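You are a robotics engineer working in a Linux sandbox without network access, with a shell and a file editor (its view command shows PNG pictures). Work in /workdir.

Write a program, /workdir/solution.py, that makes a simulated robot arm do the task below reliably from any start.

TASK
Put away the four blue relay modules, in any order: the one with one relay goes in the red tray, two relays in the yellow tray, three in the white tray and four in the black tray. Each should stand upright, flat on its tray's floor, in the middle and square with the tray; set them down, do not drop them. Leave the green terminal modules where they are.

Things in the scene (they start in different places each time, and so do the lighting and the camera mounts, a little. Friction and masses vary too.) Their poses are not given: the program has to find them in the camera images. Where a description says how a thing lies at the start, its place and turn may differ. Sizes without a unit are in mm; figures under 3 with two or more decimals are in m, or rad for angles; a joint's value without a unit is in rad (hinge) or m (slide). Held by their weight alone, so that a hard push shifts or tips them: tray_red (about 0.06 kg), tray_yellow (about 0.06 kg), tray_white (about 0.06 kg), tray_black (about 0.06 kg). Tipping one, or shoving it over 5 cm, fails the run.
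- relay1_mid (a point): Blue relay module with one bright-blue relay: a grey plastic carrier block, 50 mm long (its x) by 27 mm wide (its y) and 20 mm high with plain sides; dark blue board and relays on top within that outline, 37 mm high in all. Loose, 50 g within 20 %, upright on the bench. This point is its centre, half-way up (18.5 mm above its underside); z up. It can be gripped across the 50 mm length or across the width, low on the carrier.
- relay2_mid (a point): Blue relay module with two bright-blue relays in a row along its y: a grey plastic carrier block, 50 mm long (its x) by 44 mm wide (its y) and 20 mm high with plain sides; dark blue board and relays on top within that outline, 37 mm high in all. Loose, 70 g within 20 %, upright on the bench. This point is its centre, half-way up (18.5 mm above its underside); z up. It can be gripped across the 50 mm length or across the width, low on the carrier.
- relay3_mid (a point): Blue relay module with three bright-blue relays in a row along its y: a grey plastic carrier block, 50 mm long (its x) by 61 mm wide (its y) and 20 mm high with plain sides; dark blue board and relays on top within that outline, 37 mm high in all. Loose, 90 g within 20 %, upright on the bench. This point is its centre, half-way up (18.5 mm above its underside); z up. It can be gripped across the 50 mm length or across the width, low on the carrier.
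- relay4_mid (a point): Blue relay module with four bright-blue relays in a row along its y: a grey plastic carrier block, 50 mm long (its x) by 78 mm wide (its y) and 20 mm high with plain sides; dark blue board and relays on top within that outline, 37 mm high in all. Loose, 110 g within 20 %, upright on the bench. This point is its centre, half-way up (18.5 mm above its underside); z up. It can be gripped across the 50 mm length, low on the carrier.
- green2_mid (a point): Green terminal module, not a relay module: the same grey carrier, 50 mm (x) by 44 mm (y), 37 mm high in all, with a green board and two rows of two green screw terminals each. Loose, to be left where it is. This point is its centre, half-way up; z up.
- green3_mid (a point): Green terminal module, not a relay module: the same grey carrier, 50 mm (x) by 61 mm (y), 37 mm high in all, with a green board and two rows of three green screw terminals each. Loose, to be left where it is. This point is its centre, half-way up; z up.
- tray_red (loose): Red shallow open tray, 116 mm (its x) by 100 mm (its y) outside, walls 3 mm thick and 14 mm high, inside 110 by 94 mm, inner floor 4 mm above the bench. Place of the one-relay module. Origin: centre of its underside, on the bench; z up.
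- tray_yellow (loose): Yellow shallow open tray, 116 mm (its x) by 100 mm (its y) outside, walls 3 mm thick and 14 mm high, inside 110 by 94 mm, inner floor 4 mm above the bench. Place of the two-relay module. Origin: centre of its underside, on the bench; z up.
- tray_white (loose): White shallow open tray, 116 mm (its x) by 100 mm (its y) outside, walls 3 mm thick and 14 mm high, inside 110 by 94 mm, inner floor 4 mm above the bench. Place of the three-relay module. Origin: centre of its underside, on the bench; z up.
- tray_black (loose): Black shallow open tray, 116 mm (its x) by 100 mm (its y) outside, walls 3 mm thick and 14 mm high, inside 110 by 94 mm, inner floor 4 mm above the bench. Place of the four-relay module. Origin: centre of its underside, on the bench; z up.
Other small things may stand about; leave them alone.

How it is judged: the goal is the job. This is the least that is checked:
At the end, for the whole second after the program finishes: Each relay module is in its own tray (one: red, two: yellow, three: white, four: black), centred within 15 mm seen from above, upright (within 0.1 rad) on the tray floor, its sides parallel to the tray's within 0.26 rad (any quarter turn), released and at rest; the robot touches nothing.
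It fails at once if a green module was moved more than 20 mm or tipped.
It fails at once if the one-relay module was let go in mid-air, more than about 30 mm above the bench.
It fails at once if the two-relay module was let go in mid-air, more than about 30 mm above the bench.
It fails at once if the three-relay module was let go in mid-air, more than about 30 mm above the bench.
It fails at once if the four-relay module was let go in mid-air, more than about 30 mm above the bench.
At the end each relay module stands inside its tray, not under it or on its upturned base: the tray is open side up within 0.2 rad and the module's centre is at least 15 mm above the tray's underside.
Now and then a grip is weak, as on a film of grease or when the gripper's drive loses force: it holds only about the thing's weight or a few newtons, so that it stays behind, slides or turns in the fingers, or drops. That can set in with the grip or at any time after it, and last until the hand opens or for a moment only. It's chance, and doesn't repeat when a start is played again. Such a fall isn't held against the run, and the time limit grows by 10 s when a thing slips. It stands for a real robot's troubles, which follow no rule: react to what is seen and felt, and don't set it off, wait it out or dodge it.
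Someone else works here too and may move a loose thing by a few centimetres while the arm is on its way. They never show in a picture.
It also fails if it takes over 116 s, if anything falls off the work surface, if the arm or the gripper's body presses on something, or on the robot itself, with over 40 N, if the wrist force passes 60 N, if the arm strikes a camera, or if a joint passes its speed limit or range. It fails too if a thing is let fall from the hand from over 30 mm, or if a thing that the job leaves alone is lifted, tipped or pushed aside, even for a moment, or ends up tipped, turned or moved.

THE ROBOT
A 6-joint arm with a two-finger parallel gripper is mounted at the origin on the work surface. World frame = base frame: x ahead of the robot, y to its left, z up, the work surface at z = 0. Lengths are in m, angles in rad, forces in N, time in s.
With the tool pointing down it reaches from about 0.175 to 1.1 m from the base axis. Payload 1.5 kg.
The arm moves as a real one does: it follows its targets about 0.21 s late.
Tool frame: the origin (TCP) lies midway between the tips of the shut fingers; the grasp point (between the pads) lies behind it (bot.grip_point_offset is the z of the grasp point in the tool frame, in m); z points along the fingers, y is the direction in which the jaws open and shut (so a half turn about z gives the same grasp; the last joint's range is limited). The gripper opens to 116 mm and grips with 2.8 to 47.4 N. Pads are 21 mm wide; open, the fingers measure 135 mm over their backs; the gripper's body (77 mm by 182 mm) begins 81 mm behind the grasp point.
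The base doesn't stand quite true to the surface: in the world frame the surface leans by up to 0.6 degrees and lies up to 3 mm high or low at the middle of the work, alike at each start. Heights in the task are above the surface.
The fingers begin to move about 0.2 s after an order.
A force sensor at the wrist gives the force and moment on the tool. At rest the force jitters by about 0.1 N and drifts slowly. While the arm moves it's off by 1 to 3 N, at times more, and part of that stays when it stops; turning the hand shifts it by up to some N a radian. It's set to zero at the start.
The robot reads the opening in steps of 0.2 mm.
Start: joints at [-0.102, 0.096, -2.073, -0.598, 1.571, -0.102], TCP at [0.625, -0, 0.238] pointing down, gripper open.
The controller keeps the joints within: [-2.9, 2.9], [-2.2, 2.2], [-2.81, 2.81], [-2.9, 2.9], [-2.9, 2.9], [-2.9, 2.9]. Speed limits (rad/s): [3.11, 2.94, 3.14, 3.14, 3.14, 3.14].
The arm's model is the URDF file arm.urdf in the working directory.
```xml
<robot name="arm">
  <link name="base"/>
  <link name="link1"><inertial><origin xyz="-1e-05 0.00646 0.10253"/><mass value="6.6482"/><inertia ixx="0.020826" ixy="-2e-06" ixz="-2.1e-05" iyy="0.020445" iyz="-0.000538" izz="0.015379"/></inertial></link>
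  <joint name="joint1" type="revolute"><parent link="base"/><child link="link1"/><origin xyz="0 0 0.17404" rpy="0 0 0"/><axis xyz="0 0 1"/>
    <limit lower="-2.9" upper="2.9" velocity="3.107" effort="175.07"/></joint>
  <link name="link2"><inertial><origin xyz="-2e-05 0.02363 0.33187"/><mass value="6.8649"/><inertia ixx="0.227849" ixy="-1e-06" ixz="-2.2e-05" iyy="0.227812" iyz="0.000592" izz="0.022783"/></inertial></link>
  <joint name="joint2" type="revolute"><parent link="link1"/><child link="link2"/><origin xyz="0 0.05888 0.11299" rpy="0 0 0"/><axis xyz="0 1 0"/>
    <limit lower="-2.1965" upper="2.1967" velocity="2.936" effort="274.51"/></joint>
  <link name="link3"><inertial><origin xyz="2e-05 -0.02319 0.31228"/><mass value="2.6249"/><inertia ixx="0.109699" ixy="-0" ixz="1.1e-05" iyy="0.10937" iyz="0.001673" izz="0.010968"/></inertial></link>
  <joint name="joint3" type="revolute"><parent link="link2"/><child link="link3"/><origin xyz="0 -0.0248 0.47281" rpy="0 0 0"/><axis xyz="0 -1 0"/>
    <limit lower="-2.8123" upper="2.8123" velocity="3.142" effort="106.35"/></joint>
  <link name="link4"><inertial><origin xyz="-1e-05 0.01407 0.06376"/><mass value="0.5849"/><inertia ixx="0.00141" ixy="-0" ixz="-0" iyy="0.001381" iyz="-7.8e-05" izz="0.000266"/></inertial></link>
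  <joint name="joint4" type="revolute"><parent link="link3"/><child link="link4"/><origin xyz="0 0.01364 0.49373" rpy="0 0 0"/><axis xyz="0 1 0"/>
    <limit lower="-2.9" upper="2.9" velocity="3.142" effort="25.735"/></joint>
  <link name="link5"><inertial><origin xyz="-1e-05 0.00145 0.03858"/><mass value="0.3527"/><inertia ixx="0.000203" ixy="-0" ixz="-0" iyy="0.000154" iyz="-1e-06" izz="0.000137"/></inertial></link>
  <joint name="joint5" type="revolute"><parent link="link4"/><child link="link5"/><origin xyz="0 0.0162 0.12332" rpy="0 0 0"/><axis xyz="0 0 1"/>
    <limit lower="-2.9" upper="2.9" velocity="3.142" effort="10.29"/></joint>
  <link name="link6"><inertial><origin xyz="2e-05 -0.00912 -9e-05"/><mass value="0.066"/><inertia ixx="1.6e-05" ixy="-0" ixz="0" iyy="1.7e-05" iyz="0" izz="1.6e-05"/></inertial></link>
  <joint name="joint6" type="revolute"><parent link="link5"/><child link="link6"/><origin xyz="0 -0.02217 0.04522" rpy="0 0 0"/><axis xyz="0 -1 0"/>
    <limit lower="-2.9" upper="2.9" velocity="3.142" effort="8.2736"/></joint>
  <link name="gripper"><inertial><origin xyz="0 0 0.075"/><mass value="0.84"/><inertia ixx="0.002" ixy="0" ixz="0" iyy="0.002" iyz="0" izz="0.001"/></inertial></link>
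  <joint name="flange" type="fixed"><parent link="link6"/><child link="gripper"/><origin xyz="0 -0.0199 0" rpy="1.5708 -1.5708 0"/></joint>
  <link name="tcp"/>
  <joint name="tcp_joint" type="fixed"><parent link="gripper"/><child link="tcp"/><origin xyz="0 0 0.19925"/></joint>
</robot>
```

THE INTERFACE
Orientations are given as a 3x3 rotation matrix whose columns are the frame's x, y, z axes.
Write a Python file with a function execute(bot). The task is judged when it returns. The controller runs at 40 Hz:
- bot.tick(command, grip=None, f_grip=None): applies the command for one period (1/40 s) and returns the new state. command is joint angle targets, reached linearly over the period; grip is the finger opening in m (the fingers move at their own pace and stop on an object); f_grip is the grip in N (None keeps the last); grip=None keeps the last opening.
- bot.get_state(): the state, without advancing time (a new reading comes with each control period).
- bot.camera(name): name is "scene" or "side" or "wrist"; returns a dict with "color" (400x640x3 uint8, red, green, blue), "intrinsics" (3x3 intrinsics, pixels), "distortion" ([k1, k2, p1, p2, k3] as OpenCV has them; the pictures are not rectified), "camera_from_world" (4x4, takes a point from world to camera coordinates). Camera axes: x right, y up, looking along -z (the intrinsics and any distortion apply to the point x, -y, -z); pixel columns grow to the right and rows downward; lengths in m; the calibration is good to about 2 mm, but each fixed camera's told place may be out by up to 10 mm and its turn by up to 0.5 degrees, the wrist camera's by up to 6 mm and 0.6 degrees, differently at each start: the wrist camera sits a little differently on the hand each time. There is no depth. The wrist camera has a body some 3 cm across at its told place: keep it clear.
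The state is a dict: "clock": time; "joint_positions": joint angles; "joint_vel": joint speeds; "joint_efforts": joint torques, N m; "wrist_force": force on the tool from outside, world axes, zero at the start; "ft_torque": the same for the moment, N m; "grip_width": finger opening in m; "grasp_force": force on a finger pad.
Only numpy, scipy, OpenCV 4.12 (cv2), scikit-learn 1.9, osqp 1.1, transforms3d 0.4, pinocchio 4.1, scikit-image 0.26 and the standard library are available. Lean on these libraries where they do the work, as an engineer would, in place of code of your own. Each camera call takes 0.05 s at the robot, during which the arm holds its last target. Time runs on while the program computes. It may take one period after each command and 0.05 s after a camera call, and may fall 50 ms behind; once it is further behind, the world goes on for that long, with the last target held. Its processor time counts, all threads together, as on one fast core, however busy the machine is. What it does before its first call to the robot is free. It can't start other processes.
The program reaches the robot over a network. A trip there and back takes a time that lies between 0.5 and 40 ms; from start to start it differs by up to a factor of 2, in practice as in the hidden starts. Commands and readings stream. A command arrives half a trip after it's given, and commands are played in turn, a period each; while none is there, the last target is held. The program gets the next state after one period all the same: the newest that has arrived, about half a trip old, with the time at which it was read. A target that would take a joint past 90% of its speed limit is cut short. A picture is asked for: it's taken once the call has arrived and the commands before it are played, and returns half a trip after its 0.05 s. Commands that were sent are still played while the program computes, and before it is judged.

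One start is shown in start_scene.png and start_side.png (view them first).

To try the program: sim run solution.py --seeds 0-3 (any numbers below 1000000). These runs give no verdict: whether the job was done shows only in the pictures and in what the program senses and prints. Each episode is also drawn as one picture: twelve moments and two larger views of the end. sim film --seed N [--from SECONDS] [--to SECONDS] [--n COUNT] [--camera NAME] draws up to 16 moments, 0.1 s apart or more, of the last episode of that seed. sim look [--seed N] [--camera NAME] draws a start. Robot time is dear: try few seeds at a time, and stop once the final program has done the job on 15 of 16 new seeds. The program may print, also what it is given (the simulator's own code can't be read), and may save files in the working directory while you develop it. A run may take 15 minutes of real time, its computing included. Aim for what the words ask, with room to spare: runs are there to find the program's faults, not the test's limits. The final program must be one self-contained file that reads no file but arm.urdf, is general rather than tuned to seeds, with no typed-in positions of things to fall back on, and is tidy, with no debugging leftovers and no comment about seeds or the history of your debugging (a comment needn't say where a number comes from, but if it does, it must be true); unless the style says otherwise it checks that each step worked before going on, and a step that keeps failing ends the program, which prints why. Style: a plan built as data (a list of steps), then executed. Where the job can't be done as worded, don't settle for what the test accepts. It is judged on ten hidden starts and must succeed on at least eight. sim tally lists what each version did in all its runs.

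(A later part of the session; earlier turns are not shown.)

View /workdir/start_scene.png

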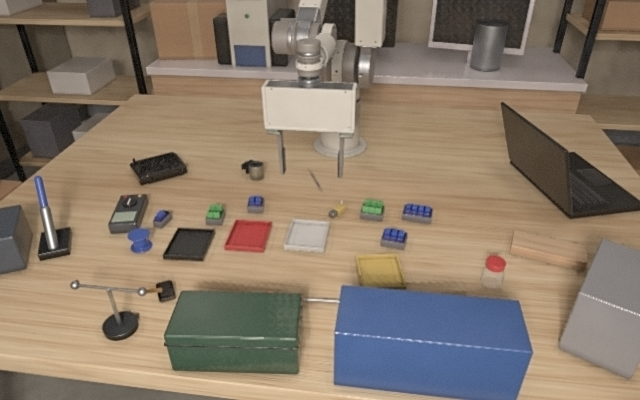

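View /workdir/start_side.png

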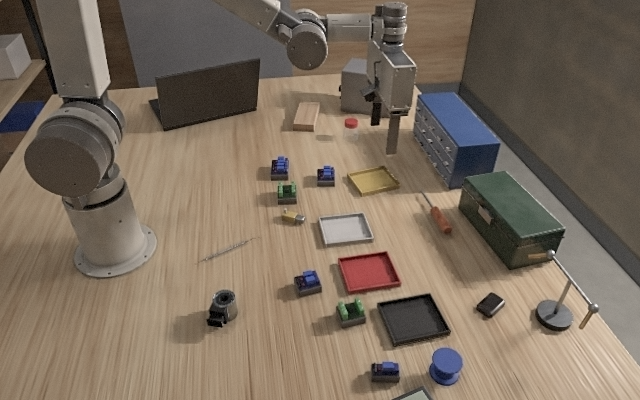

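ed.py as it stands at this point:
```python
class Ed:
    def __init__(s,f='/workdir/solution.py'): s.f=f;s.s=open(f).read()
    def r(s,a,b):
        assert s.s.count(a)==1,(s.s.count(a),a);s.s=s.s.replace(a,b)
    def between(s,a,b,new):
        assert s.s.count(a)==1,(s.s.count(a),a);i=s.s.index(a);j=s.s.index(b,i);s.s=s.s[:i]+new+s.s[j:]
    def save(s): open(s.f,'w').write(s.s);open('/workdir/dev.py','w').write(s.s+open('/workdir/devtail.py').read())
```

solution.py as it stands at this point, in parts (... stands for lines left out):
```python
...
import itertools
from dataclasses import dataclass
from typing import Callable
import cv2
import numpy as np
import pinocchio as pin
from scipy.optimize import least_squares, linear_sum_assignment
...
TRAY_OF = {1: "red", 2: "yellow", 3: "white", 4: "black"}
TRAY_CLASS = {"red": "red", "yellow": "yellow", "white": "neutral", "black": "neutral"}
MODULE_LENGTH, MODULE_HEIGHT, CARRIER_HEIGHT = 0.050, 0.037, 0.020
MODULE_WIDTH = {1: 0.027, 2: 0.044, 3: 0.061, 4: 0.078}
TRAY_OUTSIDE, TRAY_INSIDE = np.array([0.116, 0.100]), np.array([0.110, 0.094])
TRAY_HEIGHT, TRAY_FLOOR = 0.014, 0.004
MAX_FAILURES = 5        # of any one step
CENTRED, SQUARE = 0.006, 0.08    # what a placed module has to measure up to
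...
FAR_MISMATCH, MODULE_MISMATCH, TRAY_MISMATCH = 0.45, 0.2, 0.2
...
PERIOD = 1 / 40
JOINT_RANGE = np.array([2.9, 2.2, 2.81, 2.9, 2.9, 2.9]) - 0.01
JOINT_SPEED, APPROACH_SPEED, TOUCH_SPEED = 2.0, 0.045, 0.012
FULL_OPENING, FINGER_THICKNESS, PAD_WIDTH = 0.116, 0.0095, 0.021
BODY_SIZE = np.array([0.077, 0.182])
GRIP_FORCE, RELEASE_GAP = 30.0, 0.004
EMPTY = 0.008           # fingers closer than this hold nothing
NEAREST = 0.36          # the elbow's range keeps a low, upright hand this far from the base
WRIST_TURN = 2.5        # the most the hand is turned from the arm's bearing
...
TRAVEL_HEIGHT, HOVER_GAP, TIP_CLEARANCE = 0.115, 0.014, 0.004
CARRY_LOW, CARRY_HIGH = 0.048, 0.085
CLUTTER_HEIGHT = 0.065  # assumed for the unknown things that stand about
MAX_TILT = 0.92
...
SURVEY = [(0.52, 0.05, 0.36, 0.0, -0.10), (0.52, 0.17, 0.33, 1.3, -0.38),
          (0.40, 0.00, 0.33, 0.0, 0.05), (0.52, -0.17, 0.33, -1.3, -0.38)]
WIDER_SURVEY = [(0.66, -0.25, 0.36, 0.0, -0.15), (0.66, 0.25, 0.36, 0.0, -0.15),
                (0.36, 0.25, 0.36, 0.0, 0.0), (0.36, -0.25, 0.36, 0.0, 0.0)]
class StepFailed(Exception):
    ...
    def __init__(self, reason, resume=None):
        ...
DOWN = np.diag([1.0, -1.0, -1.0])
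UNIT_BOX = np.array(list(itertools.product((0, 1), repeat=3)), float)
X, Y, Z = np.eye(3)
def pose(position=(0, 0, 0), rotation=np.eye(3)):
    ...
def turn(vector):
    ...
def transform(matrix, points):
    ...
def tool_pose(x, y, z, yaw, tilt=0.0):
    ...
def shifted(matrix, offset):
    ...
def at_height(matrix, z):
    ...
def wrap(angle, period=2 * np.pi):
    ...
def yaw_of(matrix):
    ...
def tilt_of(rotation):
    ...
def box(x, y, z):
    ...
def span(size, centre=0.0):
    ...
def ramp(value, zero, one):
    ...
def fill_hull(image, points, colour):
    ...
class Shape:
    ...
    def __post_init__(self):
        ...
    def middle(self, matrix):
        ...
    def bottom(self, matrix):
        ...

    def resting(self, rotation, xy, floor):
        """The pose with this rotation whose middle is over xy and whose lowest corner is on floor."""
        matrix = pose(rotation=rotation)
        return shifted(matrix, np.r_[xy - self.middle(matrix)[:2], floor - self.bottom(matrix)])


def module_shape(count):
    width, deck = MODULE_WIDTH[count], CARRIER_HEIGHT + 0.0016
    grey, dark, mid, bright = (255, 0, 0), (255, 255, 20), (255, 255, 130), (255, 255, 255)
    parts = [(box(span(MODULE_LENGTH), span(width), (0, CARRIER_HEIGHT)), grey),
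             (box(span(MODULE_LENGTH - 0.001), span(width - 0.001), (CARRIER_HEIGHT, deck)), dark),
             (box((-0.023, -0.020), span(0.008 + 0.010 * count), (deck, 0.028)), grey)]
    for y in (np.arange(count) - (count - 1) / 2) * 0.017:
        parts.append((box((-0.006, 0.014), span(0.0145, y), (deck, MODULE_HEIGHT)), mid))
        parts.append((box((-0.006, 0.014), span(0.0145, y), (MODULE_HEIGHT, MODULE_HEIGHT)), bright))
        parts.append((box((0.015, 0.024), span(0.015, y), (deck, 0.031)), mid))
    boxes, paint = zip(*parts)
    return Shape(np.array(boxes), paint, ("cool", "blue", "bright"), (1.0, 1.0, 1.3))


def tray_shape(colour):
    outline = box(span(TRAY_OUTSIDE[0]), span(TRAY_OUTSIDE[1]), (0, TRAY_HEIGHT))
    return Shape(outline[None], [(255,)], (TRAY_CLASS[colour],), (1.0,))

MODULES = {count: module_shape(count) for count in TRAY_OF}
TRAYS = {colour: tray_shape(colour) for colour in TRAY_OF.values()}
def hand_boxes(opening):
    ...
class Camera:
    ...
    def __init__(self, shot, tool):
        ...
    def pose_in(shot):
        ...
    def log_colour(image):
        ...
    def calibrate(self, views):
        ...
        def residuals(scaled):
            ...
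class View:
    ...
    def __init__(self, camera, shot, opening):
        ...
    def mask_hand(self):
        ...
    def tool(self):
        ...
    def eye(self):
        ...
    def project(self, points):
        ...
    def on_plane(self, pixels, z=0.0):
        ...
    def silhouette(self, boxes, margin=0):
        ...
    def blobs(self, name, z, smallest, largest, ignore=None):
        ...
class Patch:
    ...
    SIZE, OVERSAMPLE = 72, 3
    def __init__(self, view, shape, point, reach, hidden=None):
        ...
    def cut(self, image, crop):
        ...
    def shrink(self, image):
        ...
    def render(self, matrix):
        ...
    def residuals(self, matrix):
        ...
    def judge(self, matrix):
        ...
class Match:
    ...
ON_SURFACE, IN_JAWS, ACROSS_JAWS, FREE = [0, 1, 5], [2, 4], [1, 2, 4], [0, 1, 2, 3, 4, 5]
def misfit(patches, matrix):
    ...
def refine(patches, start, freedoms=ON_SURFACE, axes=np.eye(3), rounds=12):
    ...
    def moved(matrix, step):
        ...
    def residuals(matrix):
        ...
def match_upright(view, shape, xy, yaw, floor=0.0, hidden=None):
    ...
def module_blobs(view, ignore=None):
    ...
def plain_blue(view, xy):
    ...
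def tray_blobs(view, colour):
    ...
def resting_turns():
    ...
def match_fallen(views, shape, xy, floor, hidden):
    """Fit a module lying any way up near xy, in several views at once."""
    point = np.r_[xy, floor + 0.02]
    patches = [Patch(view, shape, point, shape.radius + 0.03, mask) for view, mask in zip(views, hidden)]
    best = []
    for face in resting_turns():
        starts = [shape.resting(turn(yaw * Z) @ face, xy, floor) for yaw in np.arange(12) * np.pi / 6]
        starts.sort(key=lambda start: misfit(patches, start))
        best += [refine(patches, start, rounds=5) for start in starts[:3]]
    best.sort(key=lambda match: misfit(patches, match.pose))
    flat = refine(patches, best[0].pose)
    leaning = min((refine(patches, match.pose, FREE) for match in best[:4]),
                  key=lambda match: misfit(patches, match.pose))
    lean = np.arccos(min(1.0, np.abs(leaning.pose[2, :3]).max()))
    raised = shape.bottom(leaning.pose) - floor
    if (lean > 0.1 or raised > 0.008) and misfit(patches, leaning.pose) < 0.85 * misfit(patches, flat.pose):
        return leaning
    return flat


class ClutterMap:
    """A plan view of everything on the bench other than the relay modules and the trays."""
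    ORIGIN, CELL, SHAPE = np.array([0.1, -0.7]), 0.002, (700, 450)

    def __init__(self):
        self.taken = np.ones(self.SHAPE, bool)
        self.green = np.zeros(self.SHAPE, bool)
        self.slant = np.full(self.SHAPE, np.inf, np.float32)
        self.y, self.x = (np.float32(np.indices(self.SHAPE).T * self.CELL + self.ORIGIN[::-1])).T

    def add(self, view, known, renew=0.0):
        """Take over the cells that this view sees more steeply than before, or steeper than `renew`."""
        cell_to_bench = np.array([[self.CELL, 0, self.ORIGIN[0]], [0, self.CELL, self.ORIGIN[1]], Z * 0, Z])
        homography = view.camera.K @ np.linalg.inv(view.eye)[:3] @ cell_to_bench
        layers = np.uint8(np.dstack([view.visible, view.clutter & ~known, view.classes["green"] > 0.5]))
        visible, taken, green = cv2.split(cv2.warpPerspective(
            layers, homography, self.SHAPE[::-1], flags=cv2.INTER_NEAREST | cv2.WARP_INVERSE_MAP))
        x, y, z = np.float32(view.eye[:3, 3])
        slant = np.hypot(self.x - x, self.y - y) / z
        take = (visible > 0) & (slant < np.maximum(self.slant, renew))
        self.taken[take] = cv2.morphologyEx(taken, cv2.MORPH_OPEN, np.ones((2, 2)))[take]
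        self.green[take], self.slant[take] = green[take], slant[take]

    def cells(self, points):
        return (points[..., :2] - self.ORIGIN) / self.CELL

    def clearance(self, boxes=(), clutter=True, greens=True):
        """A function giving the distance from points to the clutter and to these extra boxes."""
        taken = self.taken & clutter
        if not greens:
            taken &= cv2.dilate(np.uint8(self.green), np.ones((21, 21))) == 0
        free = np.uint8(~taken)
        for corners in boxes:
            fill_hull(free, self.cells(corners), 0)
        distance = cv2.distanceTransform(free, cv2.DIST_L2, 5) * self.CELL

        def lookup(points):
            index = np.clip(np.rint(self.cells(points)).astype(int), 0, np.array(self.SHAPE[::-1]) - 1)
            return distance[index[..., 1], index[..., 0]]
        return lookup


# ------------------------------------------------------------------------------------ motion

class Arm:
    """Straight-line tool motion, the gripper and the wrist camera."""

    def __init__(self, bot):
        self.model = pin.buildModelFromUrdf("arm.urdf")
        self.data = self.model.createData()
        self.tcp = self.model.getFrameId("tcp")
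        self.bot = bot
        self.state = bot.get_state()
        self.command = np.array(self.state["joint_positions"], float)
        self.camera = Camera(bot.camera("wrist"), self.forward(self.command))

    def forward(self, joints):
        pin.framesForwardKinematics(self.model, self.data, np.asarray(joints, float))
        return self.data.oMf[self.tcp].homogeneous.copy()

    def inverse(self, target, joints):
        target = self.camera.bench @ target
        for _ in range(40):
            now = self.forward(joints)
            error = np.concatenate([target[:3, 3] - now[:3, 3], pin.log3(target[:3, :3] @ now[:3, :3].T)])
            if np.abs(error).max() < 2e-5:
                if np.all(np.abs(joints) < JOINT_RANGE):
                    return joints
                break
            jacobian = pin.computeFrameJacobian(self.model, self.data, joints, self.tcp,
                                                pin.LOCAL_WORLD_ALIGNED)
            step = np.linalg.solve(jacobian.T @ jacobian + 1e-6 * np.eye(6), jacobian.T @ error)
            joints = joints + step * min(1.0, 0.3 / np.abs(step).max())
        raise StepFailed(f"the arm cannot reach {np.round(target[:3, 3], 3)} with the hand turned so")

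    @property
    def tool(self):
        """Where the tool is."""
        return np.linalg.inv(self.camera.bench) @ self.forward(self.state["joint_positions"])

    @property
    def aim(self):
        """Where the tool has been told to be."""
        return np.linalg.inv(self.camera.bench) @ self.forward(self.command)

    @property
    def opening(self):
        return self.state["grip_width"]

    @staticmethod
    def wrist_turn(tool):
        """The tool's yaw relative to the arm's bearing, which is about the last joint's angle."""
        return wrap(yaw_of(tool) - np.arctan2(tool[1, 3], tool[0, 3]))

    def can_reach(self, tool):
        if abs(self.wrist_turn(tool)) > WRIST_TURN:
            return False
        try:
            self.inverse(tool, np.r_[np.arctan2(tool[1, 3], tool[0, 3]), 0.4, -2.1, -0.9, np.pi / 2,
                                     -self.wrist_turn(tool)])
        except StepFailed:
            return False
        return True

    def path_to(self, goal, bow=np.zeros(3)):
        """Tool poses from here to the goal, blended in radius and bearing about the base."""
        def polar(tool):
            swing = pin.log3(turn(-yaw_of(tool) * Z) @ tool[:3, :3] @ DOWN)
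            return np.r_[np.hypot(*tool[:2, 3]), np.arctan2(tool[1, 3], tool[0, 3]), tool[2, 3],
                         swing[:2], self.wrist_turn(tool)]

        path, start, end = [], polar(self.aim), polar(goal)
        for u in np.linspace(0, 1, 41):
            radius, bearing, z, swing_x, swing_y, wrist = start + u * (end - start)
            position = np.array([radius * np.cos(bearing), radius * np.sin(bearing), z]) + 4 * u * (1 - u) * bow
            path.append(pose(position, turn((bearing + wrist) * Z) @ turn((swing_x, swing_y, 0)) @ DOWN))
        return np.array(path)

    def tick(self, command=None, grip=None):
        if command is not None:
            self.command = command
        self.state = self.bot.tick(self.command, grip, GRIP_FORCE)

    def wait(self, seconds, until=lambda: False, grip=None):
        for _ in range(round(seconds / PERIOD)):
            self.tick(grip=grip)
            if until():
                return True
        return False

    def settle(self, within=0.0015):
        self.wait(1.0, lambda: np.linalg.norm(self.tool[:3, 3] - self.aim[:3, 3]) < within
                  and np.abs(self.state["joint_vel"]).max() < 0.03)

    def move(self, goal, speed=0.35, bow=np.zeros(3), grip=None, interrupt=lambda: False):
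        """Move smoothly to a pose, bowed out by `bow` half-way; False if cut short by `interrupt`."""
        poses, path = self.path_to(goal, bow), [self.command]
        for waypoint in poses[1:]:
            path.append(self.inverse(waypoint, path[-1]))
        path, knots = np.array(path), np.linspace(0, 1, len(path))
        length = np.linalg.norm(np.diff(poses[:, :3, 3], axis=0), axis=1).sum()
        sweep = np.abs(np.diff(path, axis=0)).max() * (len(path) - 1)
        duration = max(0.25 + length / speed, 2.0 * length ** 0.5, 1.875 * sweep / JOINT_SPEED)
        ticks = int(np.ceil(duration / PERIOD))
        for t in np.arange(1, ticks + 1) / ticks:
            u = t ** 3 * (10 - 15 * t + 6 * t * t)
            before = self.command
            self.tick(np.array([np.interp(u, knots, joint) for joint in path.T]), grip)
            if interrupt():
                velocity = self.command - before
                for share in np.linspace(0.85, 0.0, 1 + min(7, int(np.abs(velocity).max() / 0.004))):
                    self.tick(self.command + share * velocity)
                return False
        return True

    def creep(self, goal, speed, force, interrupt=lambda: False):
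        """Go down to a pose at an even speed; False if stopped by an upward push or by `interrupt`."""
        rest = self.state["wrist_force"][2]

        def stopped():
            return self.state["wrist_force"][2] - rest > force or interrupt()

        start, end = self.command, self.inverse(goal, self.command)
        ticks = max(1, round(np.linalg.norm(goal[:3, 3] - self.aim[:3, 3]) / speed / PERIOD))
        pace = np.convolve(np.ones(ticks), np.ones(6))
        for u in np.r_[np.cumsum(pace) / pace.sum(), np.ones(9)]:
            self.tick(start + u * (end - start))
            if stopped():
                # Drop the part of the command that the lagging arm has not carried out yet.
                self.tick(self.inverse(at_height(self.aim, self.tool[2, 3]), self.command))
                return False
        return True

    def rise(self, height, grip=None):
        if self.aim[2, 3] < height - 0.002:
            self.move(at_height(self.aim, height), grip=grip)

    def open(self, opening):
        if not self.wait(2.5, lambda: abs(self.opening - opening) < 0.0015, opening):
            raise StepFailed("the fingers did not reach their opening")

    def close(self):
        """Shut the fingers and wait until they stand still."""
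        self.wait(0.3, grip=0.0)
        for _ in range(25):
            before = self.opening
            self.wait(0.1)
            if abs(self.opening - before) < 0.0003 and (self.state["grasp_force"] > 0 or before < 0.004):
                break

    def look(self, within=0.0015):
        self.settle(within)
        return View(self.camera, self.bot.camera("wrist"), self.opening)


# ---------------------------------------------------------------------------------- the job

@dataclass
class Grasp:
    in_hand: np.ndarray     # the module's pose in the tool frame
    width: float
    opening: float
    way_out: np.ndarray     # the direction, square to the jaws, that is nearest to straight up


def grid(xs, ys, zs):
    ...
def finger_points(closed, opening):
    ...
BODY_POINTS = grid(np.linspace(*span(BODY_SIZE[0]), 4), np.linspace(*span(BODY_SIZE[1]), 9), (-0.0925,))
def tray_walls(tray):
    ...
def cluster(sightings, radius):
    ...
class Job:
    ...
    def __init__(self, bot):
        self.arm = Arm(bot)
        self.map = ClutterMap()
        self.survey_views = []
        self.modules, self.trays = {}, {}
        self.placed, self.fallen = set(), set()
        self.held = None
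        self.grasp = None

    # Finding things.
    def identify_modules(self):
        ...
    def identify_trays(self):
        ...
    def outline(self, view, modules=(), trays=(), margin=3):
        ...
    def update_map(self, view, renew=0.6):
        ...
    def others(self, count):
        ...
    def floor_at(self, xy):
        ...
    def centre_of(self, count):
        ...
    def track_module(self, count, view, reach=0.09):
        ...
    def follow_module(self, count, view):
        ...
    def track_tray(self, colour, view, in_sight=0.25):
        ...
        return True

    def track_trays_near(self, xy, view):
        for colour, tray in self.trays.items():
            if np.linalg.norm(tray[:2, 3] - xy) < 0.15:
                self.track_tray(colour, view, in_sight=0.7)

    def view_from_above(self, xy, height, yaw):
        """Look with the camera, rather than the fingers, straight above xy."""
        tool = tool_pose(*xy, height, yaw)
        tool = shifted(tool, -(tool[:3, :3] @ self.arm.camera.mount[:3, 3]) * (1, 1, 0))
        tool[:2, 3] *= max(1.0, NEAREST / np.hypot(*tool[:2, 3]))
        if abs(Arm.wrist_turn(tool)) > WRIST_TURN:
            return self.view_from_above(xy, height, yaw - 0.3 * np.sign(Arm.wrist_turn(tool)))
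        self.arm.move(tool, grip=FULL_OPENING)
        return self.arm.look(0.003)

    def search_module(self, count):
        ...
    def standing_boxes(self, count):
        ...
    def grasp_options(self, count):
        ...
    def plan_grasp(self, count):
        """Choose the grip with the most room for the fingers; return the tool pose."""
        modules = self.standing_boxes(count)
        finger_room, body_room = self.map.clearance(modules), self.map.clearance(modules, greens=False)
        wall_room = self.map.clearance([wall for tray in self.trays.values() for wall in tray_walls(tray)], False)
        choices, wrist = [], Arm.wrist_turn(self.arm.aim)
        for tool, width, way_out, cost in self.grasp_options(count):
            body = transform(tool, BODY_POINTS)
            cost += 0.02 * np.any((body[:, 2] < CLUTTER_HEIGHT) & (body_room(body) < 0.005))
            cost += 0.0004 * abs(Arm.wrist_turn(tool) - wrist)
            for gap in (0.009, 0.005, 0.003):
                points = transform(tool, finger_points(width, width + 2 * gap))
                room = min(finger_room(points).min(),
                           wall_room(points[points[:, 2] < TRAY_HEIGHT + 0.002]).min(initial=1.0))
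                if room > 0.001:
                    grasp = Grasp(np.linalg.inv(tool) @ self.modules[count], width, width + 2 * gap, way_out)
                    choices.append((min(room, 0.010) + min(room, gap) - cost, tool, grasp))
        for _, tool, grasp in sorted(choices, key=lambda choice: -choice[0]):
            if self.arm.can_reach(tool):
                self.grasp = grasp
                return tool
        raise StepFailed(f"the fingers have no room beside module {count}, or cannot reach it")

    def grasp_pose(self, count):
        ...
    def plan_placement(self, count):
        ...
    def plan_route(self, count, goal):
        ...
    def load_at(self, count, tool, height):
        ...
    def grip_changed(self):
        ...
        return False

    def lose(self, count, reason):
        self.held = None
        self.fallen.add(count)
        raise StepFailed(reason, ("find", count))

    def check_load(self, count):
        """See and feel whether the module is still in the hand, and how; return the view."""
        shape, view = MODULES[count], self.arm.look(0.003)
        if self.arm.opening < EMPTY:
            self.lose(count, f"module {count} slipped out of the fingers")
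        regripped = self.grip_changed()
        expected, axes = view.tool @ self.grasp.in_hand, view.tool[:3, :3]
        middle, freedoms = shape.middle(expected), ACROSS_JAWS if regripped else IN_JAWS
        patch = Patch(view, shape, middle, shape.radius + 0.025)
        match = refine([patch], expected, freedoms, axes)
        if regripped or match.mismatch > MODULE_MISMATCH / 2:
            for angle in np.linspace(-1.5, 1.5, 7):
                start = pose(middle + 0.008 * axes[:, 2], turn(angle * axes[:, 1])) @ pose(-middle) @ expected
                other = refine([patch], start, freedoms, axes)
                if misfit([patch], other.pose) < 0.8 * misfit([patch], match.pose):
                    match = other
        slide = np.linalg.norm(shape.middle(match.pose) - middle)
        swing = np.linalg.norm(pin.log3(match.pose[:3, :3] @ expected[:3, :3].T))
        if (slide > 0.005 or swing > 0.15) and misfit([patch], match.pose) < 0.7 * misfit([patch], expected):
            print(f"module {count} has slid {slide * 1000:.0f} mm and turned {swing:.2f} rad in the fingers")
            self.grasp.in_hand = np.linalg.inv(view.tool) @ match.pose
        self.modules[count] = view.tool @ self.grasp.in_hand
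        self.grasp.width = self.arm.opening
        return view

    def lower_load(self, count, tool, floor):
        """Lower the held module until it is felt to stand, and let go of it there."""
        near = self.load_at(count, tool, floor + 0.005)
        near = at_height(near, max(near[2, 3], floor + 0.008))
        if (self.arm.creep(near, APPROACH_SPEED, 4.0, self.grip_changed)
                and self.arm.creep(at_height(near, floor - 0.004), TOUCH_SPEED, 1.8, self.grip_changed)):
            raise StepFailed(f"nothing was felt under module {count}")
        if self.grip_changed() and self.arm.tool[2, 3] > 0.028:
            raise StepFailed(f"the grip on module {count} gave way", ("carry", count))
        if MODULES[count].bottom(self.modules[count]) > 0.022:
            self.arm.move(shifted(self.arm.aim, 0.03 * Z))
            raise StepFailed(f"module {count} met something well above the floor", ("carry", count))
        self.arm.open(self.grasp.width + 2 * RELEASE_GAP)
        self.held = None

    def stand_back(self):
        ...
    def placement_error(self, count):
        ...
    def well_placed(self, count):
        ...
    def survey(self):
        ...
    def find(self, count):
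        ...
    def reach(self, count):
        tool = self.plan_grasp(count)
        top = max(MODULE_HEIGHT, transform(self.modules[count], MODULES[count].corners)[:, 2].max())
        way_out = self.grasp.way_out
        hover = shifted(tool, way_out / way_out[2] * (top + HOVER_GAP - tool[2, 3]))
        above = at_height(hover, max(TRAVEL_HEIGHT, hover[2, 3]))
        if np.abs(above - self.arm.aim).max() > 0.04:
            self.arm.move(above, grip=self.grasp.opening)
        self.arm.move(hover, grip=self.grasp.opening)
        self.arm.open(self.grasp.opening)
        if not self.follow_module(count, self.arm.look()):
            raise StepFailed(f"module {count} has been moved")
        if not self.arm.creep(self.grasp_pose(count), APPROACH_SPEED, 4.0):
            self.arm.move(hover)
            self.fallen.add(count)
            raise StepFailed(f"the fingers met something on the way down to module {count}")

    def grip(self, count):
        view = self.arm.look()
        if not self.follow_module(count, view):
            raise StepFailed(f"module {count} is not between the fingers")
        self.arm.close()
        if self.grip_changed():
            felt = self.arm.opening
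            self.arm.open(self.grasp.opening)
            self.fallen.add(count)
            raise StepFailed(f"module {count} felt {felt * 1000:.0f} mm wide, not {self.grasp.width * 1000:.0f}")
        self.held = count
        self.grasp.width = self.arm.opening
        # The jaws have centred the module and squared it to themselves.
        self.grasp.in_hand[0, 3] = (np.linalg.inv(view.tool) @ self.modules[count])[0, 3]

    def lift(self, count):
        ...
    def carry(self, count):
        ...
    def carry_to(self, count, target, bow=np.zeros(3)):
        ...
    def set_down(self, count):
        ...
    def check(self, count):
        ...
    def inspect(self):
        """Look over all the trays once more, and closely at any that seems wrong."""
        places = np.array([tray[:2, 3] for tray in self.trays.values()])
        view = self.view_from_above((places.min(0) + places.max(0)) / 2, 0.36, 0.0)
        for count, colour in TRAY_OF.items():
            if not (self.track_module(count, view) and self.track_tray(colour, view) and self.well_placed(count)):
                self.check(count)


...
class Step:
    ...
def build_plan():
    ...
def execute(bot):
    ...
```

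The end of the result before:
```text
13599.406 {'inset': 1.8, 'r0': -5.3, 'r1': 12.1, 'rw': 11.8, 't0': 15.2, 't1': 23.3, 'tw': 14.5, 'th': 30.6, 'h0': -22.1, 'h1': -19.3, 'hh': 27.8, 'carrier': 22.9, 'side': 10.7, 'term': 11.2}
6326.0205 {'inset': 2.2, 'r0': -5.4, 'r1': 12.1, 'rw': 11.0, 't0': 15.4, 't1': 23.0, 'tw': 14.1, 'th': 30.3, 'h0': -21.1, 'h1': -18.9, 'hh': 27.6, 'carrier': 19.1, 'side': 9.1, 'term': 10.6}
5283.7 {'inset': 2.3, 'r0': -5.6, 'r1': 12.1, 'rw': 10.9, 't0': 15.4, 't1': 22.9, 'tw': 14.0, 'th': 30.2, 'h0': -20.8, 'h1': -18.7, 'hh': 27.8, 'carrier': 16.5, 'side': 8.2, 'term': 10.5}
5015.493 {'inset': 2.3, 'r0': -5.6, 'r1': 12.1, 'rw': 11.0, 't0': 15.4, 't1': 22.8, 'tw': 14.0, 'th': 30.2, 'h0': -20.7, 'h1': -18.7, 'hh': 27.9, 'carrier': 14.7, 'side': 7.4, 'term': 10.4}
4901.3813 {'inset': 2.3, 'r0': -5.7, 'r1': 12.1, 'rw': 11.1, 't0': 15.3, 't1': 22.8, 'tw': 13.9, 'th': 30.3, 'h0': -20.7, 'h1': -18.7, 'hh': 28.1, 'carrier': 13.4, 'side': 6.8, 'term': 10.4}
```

```bash
cd /workdir; python - <<'E'
from ed import Ed
e=Ed()
e.between("def module_shape(count):","    boxes, paint = zip",'''def module_shape(count):
    """Carrier, board, pin header, relays and terminals; the details are as they look in the pictures."""
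    width, deck = MODULE_WIDTH[count], CARRIER_HEIGHT + 0.0016
    grey, dark, mid, bright = (190, 0, 0), (255, 255, 20), (255, 255, 95), (255, 255, 255)
    parts = [(box(span(MODULE_LENGTH), span(width), (0, CARRIER_HEIGHT)), grey),
             (box(span(MODULE_LENGTH - 0.004), span(width - 0.004), (CARRIER_HEIGHT, deck)), dark),
             (box((-0.0215, -0.0187), span(0.008 + 0.010 * count), (deck, 0.028)), grey)]
    for y in (np.arange(count) - (count - 1) / 2) * 0.017:
        relay = (-0.0056, 0.0122), span(0.0115, y)
        parts += [(box(*relay, (deck, MODULE_HEIGHT)), mid),
                  (box(*relay, (MODULE_HEIGHT, MODULE_HEIGHT)), bright),
                  (box((0.0152, 0.023), span(0.014, y), (deck, 0.0303)), mid)]
''')
e.between("        cell_to_bench = np","        x, y, z = np.float32",'''        def plan_view(mask, height=0.0):
            cell_to_bench = np.array([[self.CELL, 0, self.ORIGIN[0]], [0, self.CELL, self.ORIGIN[1]],
                                      [0, 0, height], [0, 0, 1]])
            homography = view.camera.K @ np.linalg.inv(view.eye)[:3] @ cell_to_bench
            return cv2.warpPerspective(np.uint8(mask), homography, self.SHAPE[::-1],
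                                       flags=cv2.INTER_NEAREST | cv2.WARP_INVERSE_MAP)

        # The sides of things often mirror the wood, so their tops are mapped at a height as well.
        clutter = view.clutter & view.visible & ~known
        taken = plan_view(clutter) | plan_view(clutter, CARRIER_HEIGHT)
        visible, green = plan_view(view.visible), plan_view(view.classes["green"] > 0.5, CARRIER_HEIGHT)
''')
e.r('''    way_out: np.ndarray     # the direction, square to the jaws, that is nearest to straight up
''','''    way_out: np.ndarray     # the direction, square to the jaws, that is nearest to straight up
    spot: np.ndarray = None     # where the held module's blue shows in the wrist picture
''')
e.between("    def check_load(self","    def lower_load(",'''    def load_spot(self, count, view):
        """The middle, in pixels, of the blue that shows where the held module should be."""
        near = view.silhouette([transform(view.tool @ self.grasp.in_hand, MODULES[count].corners)], 12)
        moments = cv2.moments(view.classes["blue"] * (near & view.visible))
        return np.array([moments["m10"], moments["m01"]]) / (moments["m00"] + 1)

    def check_load(self, count):
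        """See and feel whether the module is still in the hand, and how; return the view."""
        view = self.arm.look(0.003)
        if self.arm.opening < EMPTY:
            self.lose(count, f"module {count} slipped out of the fingers")
        if self.grip_changed() or np.linalg.norm(self.load_spot(count, view) - self.grasp.spot) > 3:
            self.refit_load(count, view)
        self.modules[count] = view.tool @ self.grasp.in_hand
        return view

    def refit_load(self, count, view):
        """Measure how the module has slid along the fingers or turned between them."""
        shape, expected, axes = MODULES[count], view.tool @ self.grasp.in_hand, view.tool[:3, :3]
        middle, freedoms = shape.middle(expected), ACROSS_JAWS if self.grip_changed() else IN_JAWS
        patch = Patch(view, shape, middle, shape.radius + 0.025)
        best = refine([patch], expected, freedoms, axes).pose
        for angle in np.linspace(-1.5, 1.5, 7):
            start = pose(middle + 0.008 * axes[:, 2], turn(angle * axes[:, 1])) @ pose(-middle) @ expected
            other = refine([patch], start, freedoms, axes).pose
            if misfit([patch], other) < 0.8 * misfit([patch], best):
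                best = other
        if misfit([patch], best) < 0.7 * misfit([patch], expected):
            slide = np.linalg.norm(shape.middle(best) - middle)
            swing = np.linalg.norm(pin.log3(best[:3, :3] @ expected[:3, :3].T))
            print(f"module {count} has slid {slide * 1000:.0f} mm and turned {swing:.2f} rad in the fingers")
            self.grasp.in_hand = np.linalg.inv(view.tool) @ best
        self.grasp.width, self.grasp.spot = self.arm.opening, self.load_spot(count, view)

''')
e.r('''self.modules[count])[0, 3]
''','''self.modules[count])[0, 3]
        self.grasp.spot = self.load_spot(count, self.arm.look())
''')
e.r("        # The jaws have centred the module and squared it to themselves.\n","        # The jaws centre and square the module; only its place along the pads is left to measure.\n")
e.r('''        self.grasp = None
''','''        self.grasp = None
        self.blocked = []       # grasp poses that the fingers could not get down to
''')
e.r('''            cost += 0.0004 * abs(Arm.wrist_turn(tool) - wrist)
''','''            cost += 0.0004 * abs(Arm.wrist_turn(tool) - wrist)
            cost += 0.015 * sum(np.linalg.norm(tool[:3, 3] - other[:3, 3]) < 0.012
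                                and abs(tool[:3, 1] @ other[:3, 1]) > 0.9 for other in self.blocked)
''')
e.r('''            self.arm.move(hover)
''','''            self.arm.move(hover)
            self.blocked.append(tool)
''')
e.r("def view_from_above(self, xy, height, yaw):","def view_from_above(self, xy, height, yaw, opening=FULL_OPENING):")
e.r("np.sign(Arm.wrist_turn(tool)))\n        self.arm.move(tool, grip=FULL_OPENING)","np.sign(Arm.wrist_turn(tool)), opening)\n        self.arm.move(tool, grip=opening)")
e.r("/ 2, 0.36, 0.0)","/ 2 - (0.03, 0), 0.36, 0.0, opening=0.0)")
e.save()
E
sim run dev.py --seeds 4-9
```

```text
seed 4: ran (61.07 s, 2.98 s of it while the program computed)
  peaks (forces smoothed over 0.04 s; joint_speed as a share of its limit): {'wrist_N': 8.89, 'joint_speed': 0.6}
  printed:
    t=6.4 mount [-0.203  1.2   -3.022] [ 1.076 -0.366  5.2  ] bench z(.55,0) 1.7 [ 2.919 -0.458]
      touch: module bottom 0.1 mm over floor world tcp [ 561.268 -328.378   10.067]
    module 1 is 2.0 mm and 0.000 rad off in the red tray
      touch: module bottom -0.6 mm over floor world tcp [590.416 338.807   9.067]
    module 2 is 2.2 mm and 0.011 rad off in the yellow tray
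      touch: module bottom -1.2 mm over floor world tcp [604.895 186.234   7.803]
    module 3 is 0.7 mm and 0.000 rad off in the white tray
      touch: module bottom -2.1 mm over floor world tcp [711.123 -65.043   8.208]
    module 4 is 1.1 mm and 0.006 rad off in the black tray
    module 4 is 1.6 mm and 0.003 rad off in the black tray
    All four modules are in their trays after 59.6 s.
    data/r007_491.pkl
seed 5: ran (61.14 s, 2.23 s of it while the program computed)
  peaks (forces smoothed over 0.04 s; joint_speed as a share of its limit): {'wrist_N': 8.82, 'joint_speed': 0.59}
  printed:
    t=6.4 mount [-3.3    3.802  0.409] [-0.305  1.898 -4.636] bench z(.55,0) 2.0 [12.017 -5.805]
      touch: module bottom -3.7 mm over floor world tcp [637.389 -71.259   7.827]
    module 1 is 3.6 mm and 0.005 rad off in the red tray
      touch: module bottom -2.1 mm over floor world tcp [655.187  74.077   8.812]
    module 2 is 2.9 mm and 0.005 rad off in the yellow tray
      touch: module bottom -1.8 mm over floor world tcp [636.914 231.186   7.969]
    module 3 is 2.5 mm and 0.007 rad off in the white tray
      touch: module bottom -1.7 mm over floor world tcp [ 621.124 -224.336   10.562]
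    module 4 is 2.4 mm and 0.002 rad off in the black tray
    All four modules are in their trays after 59.5 s.
    data/r005_885.pkl
seed 6: ran (63.77 s, 2.7 s of it while the program computed)
  peaks (forces smoothed over 0.04 s; joint_speed as a share of its limit): {'wrist_N': 13.05, 'joint_speed': 0.6}
  printed:
    t=6.4 mount [-3.275 -1.439  4.789] [2.866 3.161 2.239] bench z(.55,0) 2.6 [ 6.001 -3.399]
      touch: module bottom 0.5 mm over floor world tcp [531.139  50.228  10.852]
    module 1 is 3.0 mm and 0.007 rad off in the red tray
      touch: module bottom -1.0 mm over floor world tcp [689.782 188.651   9.798]
    module 2 is 2.4 mm and 0.005 rad off in the yellow tray
      touch: module bottom -2.3 mm over floor world tcp [688.448  30.959   9.17 ]
    module 3 is 2.2 mm and 0.004 rad off in the white tray
      touch: module bottom -1.6 mm over floor world tcp [ 679.678 -206.256   10.511]
    module 4 is 2.1 mm and 0.004 rad off in the black tray
    module 2 is 2.0 mm and 0.012 rad off in the yellow tray
    module 4 is 2.7 mm and 0.009 rad off in the black tray
    All four modules are in their trays after 62.4 s.
    data/r006_837.pkl
seed 7: ran (57.58 s, 1.83 s of it while the program computed)
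  peaks (forces smoothed over 0.04 s; joint_speed as a share of its limit): {'wrist_N': 9.94, 'joint_speed': 0.6}
  printed:
    t=6.4 mount [0.709 0.254 1.118] [ 6.194 -1.768  5.761] bench z(.55,0) 3.3 [ 5.57  -3.988]
      touch: module bottom -1.8 mm over floor world tcp [631.387 -77.785  10.321]
    module 1 is 3.8 mm and 0.004 rad off in the red tray
      touch: module bottom -1.3 mm over floor world tcp [628.839  71.342  10.252]
    module 2 is 3.2 mm and 0.002 rad off in the yellow tray
      touch: module bottom -1.8 mm over floor world tcp [662.55  228.486   9.241]
    module 3 is 2.1 mm and 0.004 rad off in the white tray
      touch: module bottom -1.3 mm over floor world tcp [ 633.363 -232.372   11.476]
    module 4 is 2.2 mm and 0.011 rad off in the black tray
    All four modules are in their trays after 56.1 s.
    data/r004_457.pkl
seed 8: ran (61.5 s, 1.54 s of it while the program computed)
  peaks (forces smoothed over 0.04 s; joint_speed as a share of its limit): {'wrist_N': 13.32, 'joint_speed': 0.6}; upsets: ['relay1 was moved 16 mm at 8.9 s']
  printed:
    t=6.5 mount [ 1.16  -3.106  1.962] [-0.186 -3.423 -7.679] bench z(.55,0) 1.8 [ 2.009 -3.666]
      touch: module bottom -0.8 mm over floor world tcp [ 625.481 -315.36    10.317]
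    module 1 is 2.3 mm and 0.008 rad off in the red tray
      touch: module bottom -0.3 mm over floor world tcp [552.029 -30.578   9.675]
    module 2 is 3.2 mm and 0.002 rad off in the yellow tray
      touch: module bottom 0.1 mm over floor world tcp [599.385 183.55    9.258]
    module 3 is 2.2 mm and 0.006 rad off in the white tray
      touch: module bottom -0.5 mm over floor world tcp [706.967   5.028   9.593]
    module 4 is 0.4 mm and 0.002 rad off in the black tray
    All four modules are in their trays after 60.0 s.
    data/r008_4.pkl
seed 9: ran (60.78 s, 2.0 s of it while the program computed)
  peaks (forces smoothed over 0.04 s; joint_speed as a share of its limit): {'wrist_N': 10.15, 'joint_speed': 0.56}; upsets: ['relay1 was moved 22 mm at 8.8 s']
  printed:
    t=6.4 mount [-3.281 -3.023  3.507] [-7.995 -1.328 -1.001] bench z(.55,0) 1.2 [ 8.862 -3.267]
      touch: module bottom -2.1 mm over floor world tcp [613.434 -74.668   7.934]
    module 1 is 3.0 mm and 0.008 rad off in the red tray
      touch: module bottom -1.5 mm over floor world tcp [642.398  70.807   8.357]
    module 2 is 3.0 mm and 0.009 rad off in the yellow tray
      touch: module bottom -1.8 mm over floor world tcp [ 633.126 -245.404    9.063]
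    module 3 is 1.8 mm and 0.002 rad off in the white tray
      touch: module bottom -2.3 mm over floor world tcp [632.028 216.122   7.027]
    module 4 is 0.3 mm and 0.018 rad off in the black tray
    module 1 is 2.6 mm and 0.010 rad off in the red tray
    All four modules are in their trays after 59.2 s.
    data/r009_134.pkl
seed 4 drawn, picture: /workdir/pics/film_13_4.png
seed 5 drawn, picture: /workdir/pics/film_13_5.png
seed 6 drawn, picture: /workdir/pics/film_13_6.png
seed 7 drawn, picture: /workdir/pics/film_13_7.png
seed 8 drawn, picture: /workdir/pics/film_13_8.png
seed 9 drawn, picture: /workdir/pics/film_13_9.png
6 run
```

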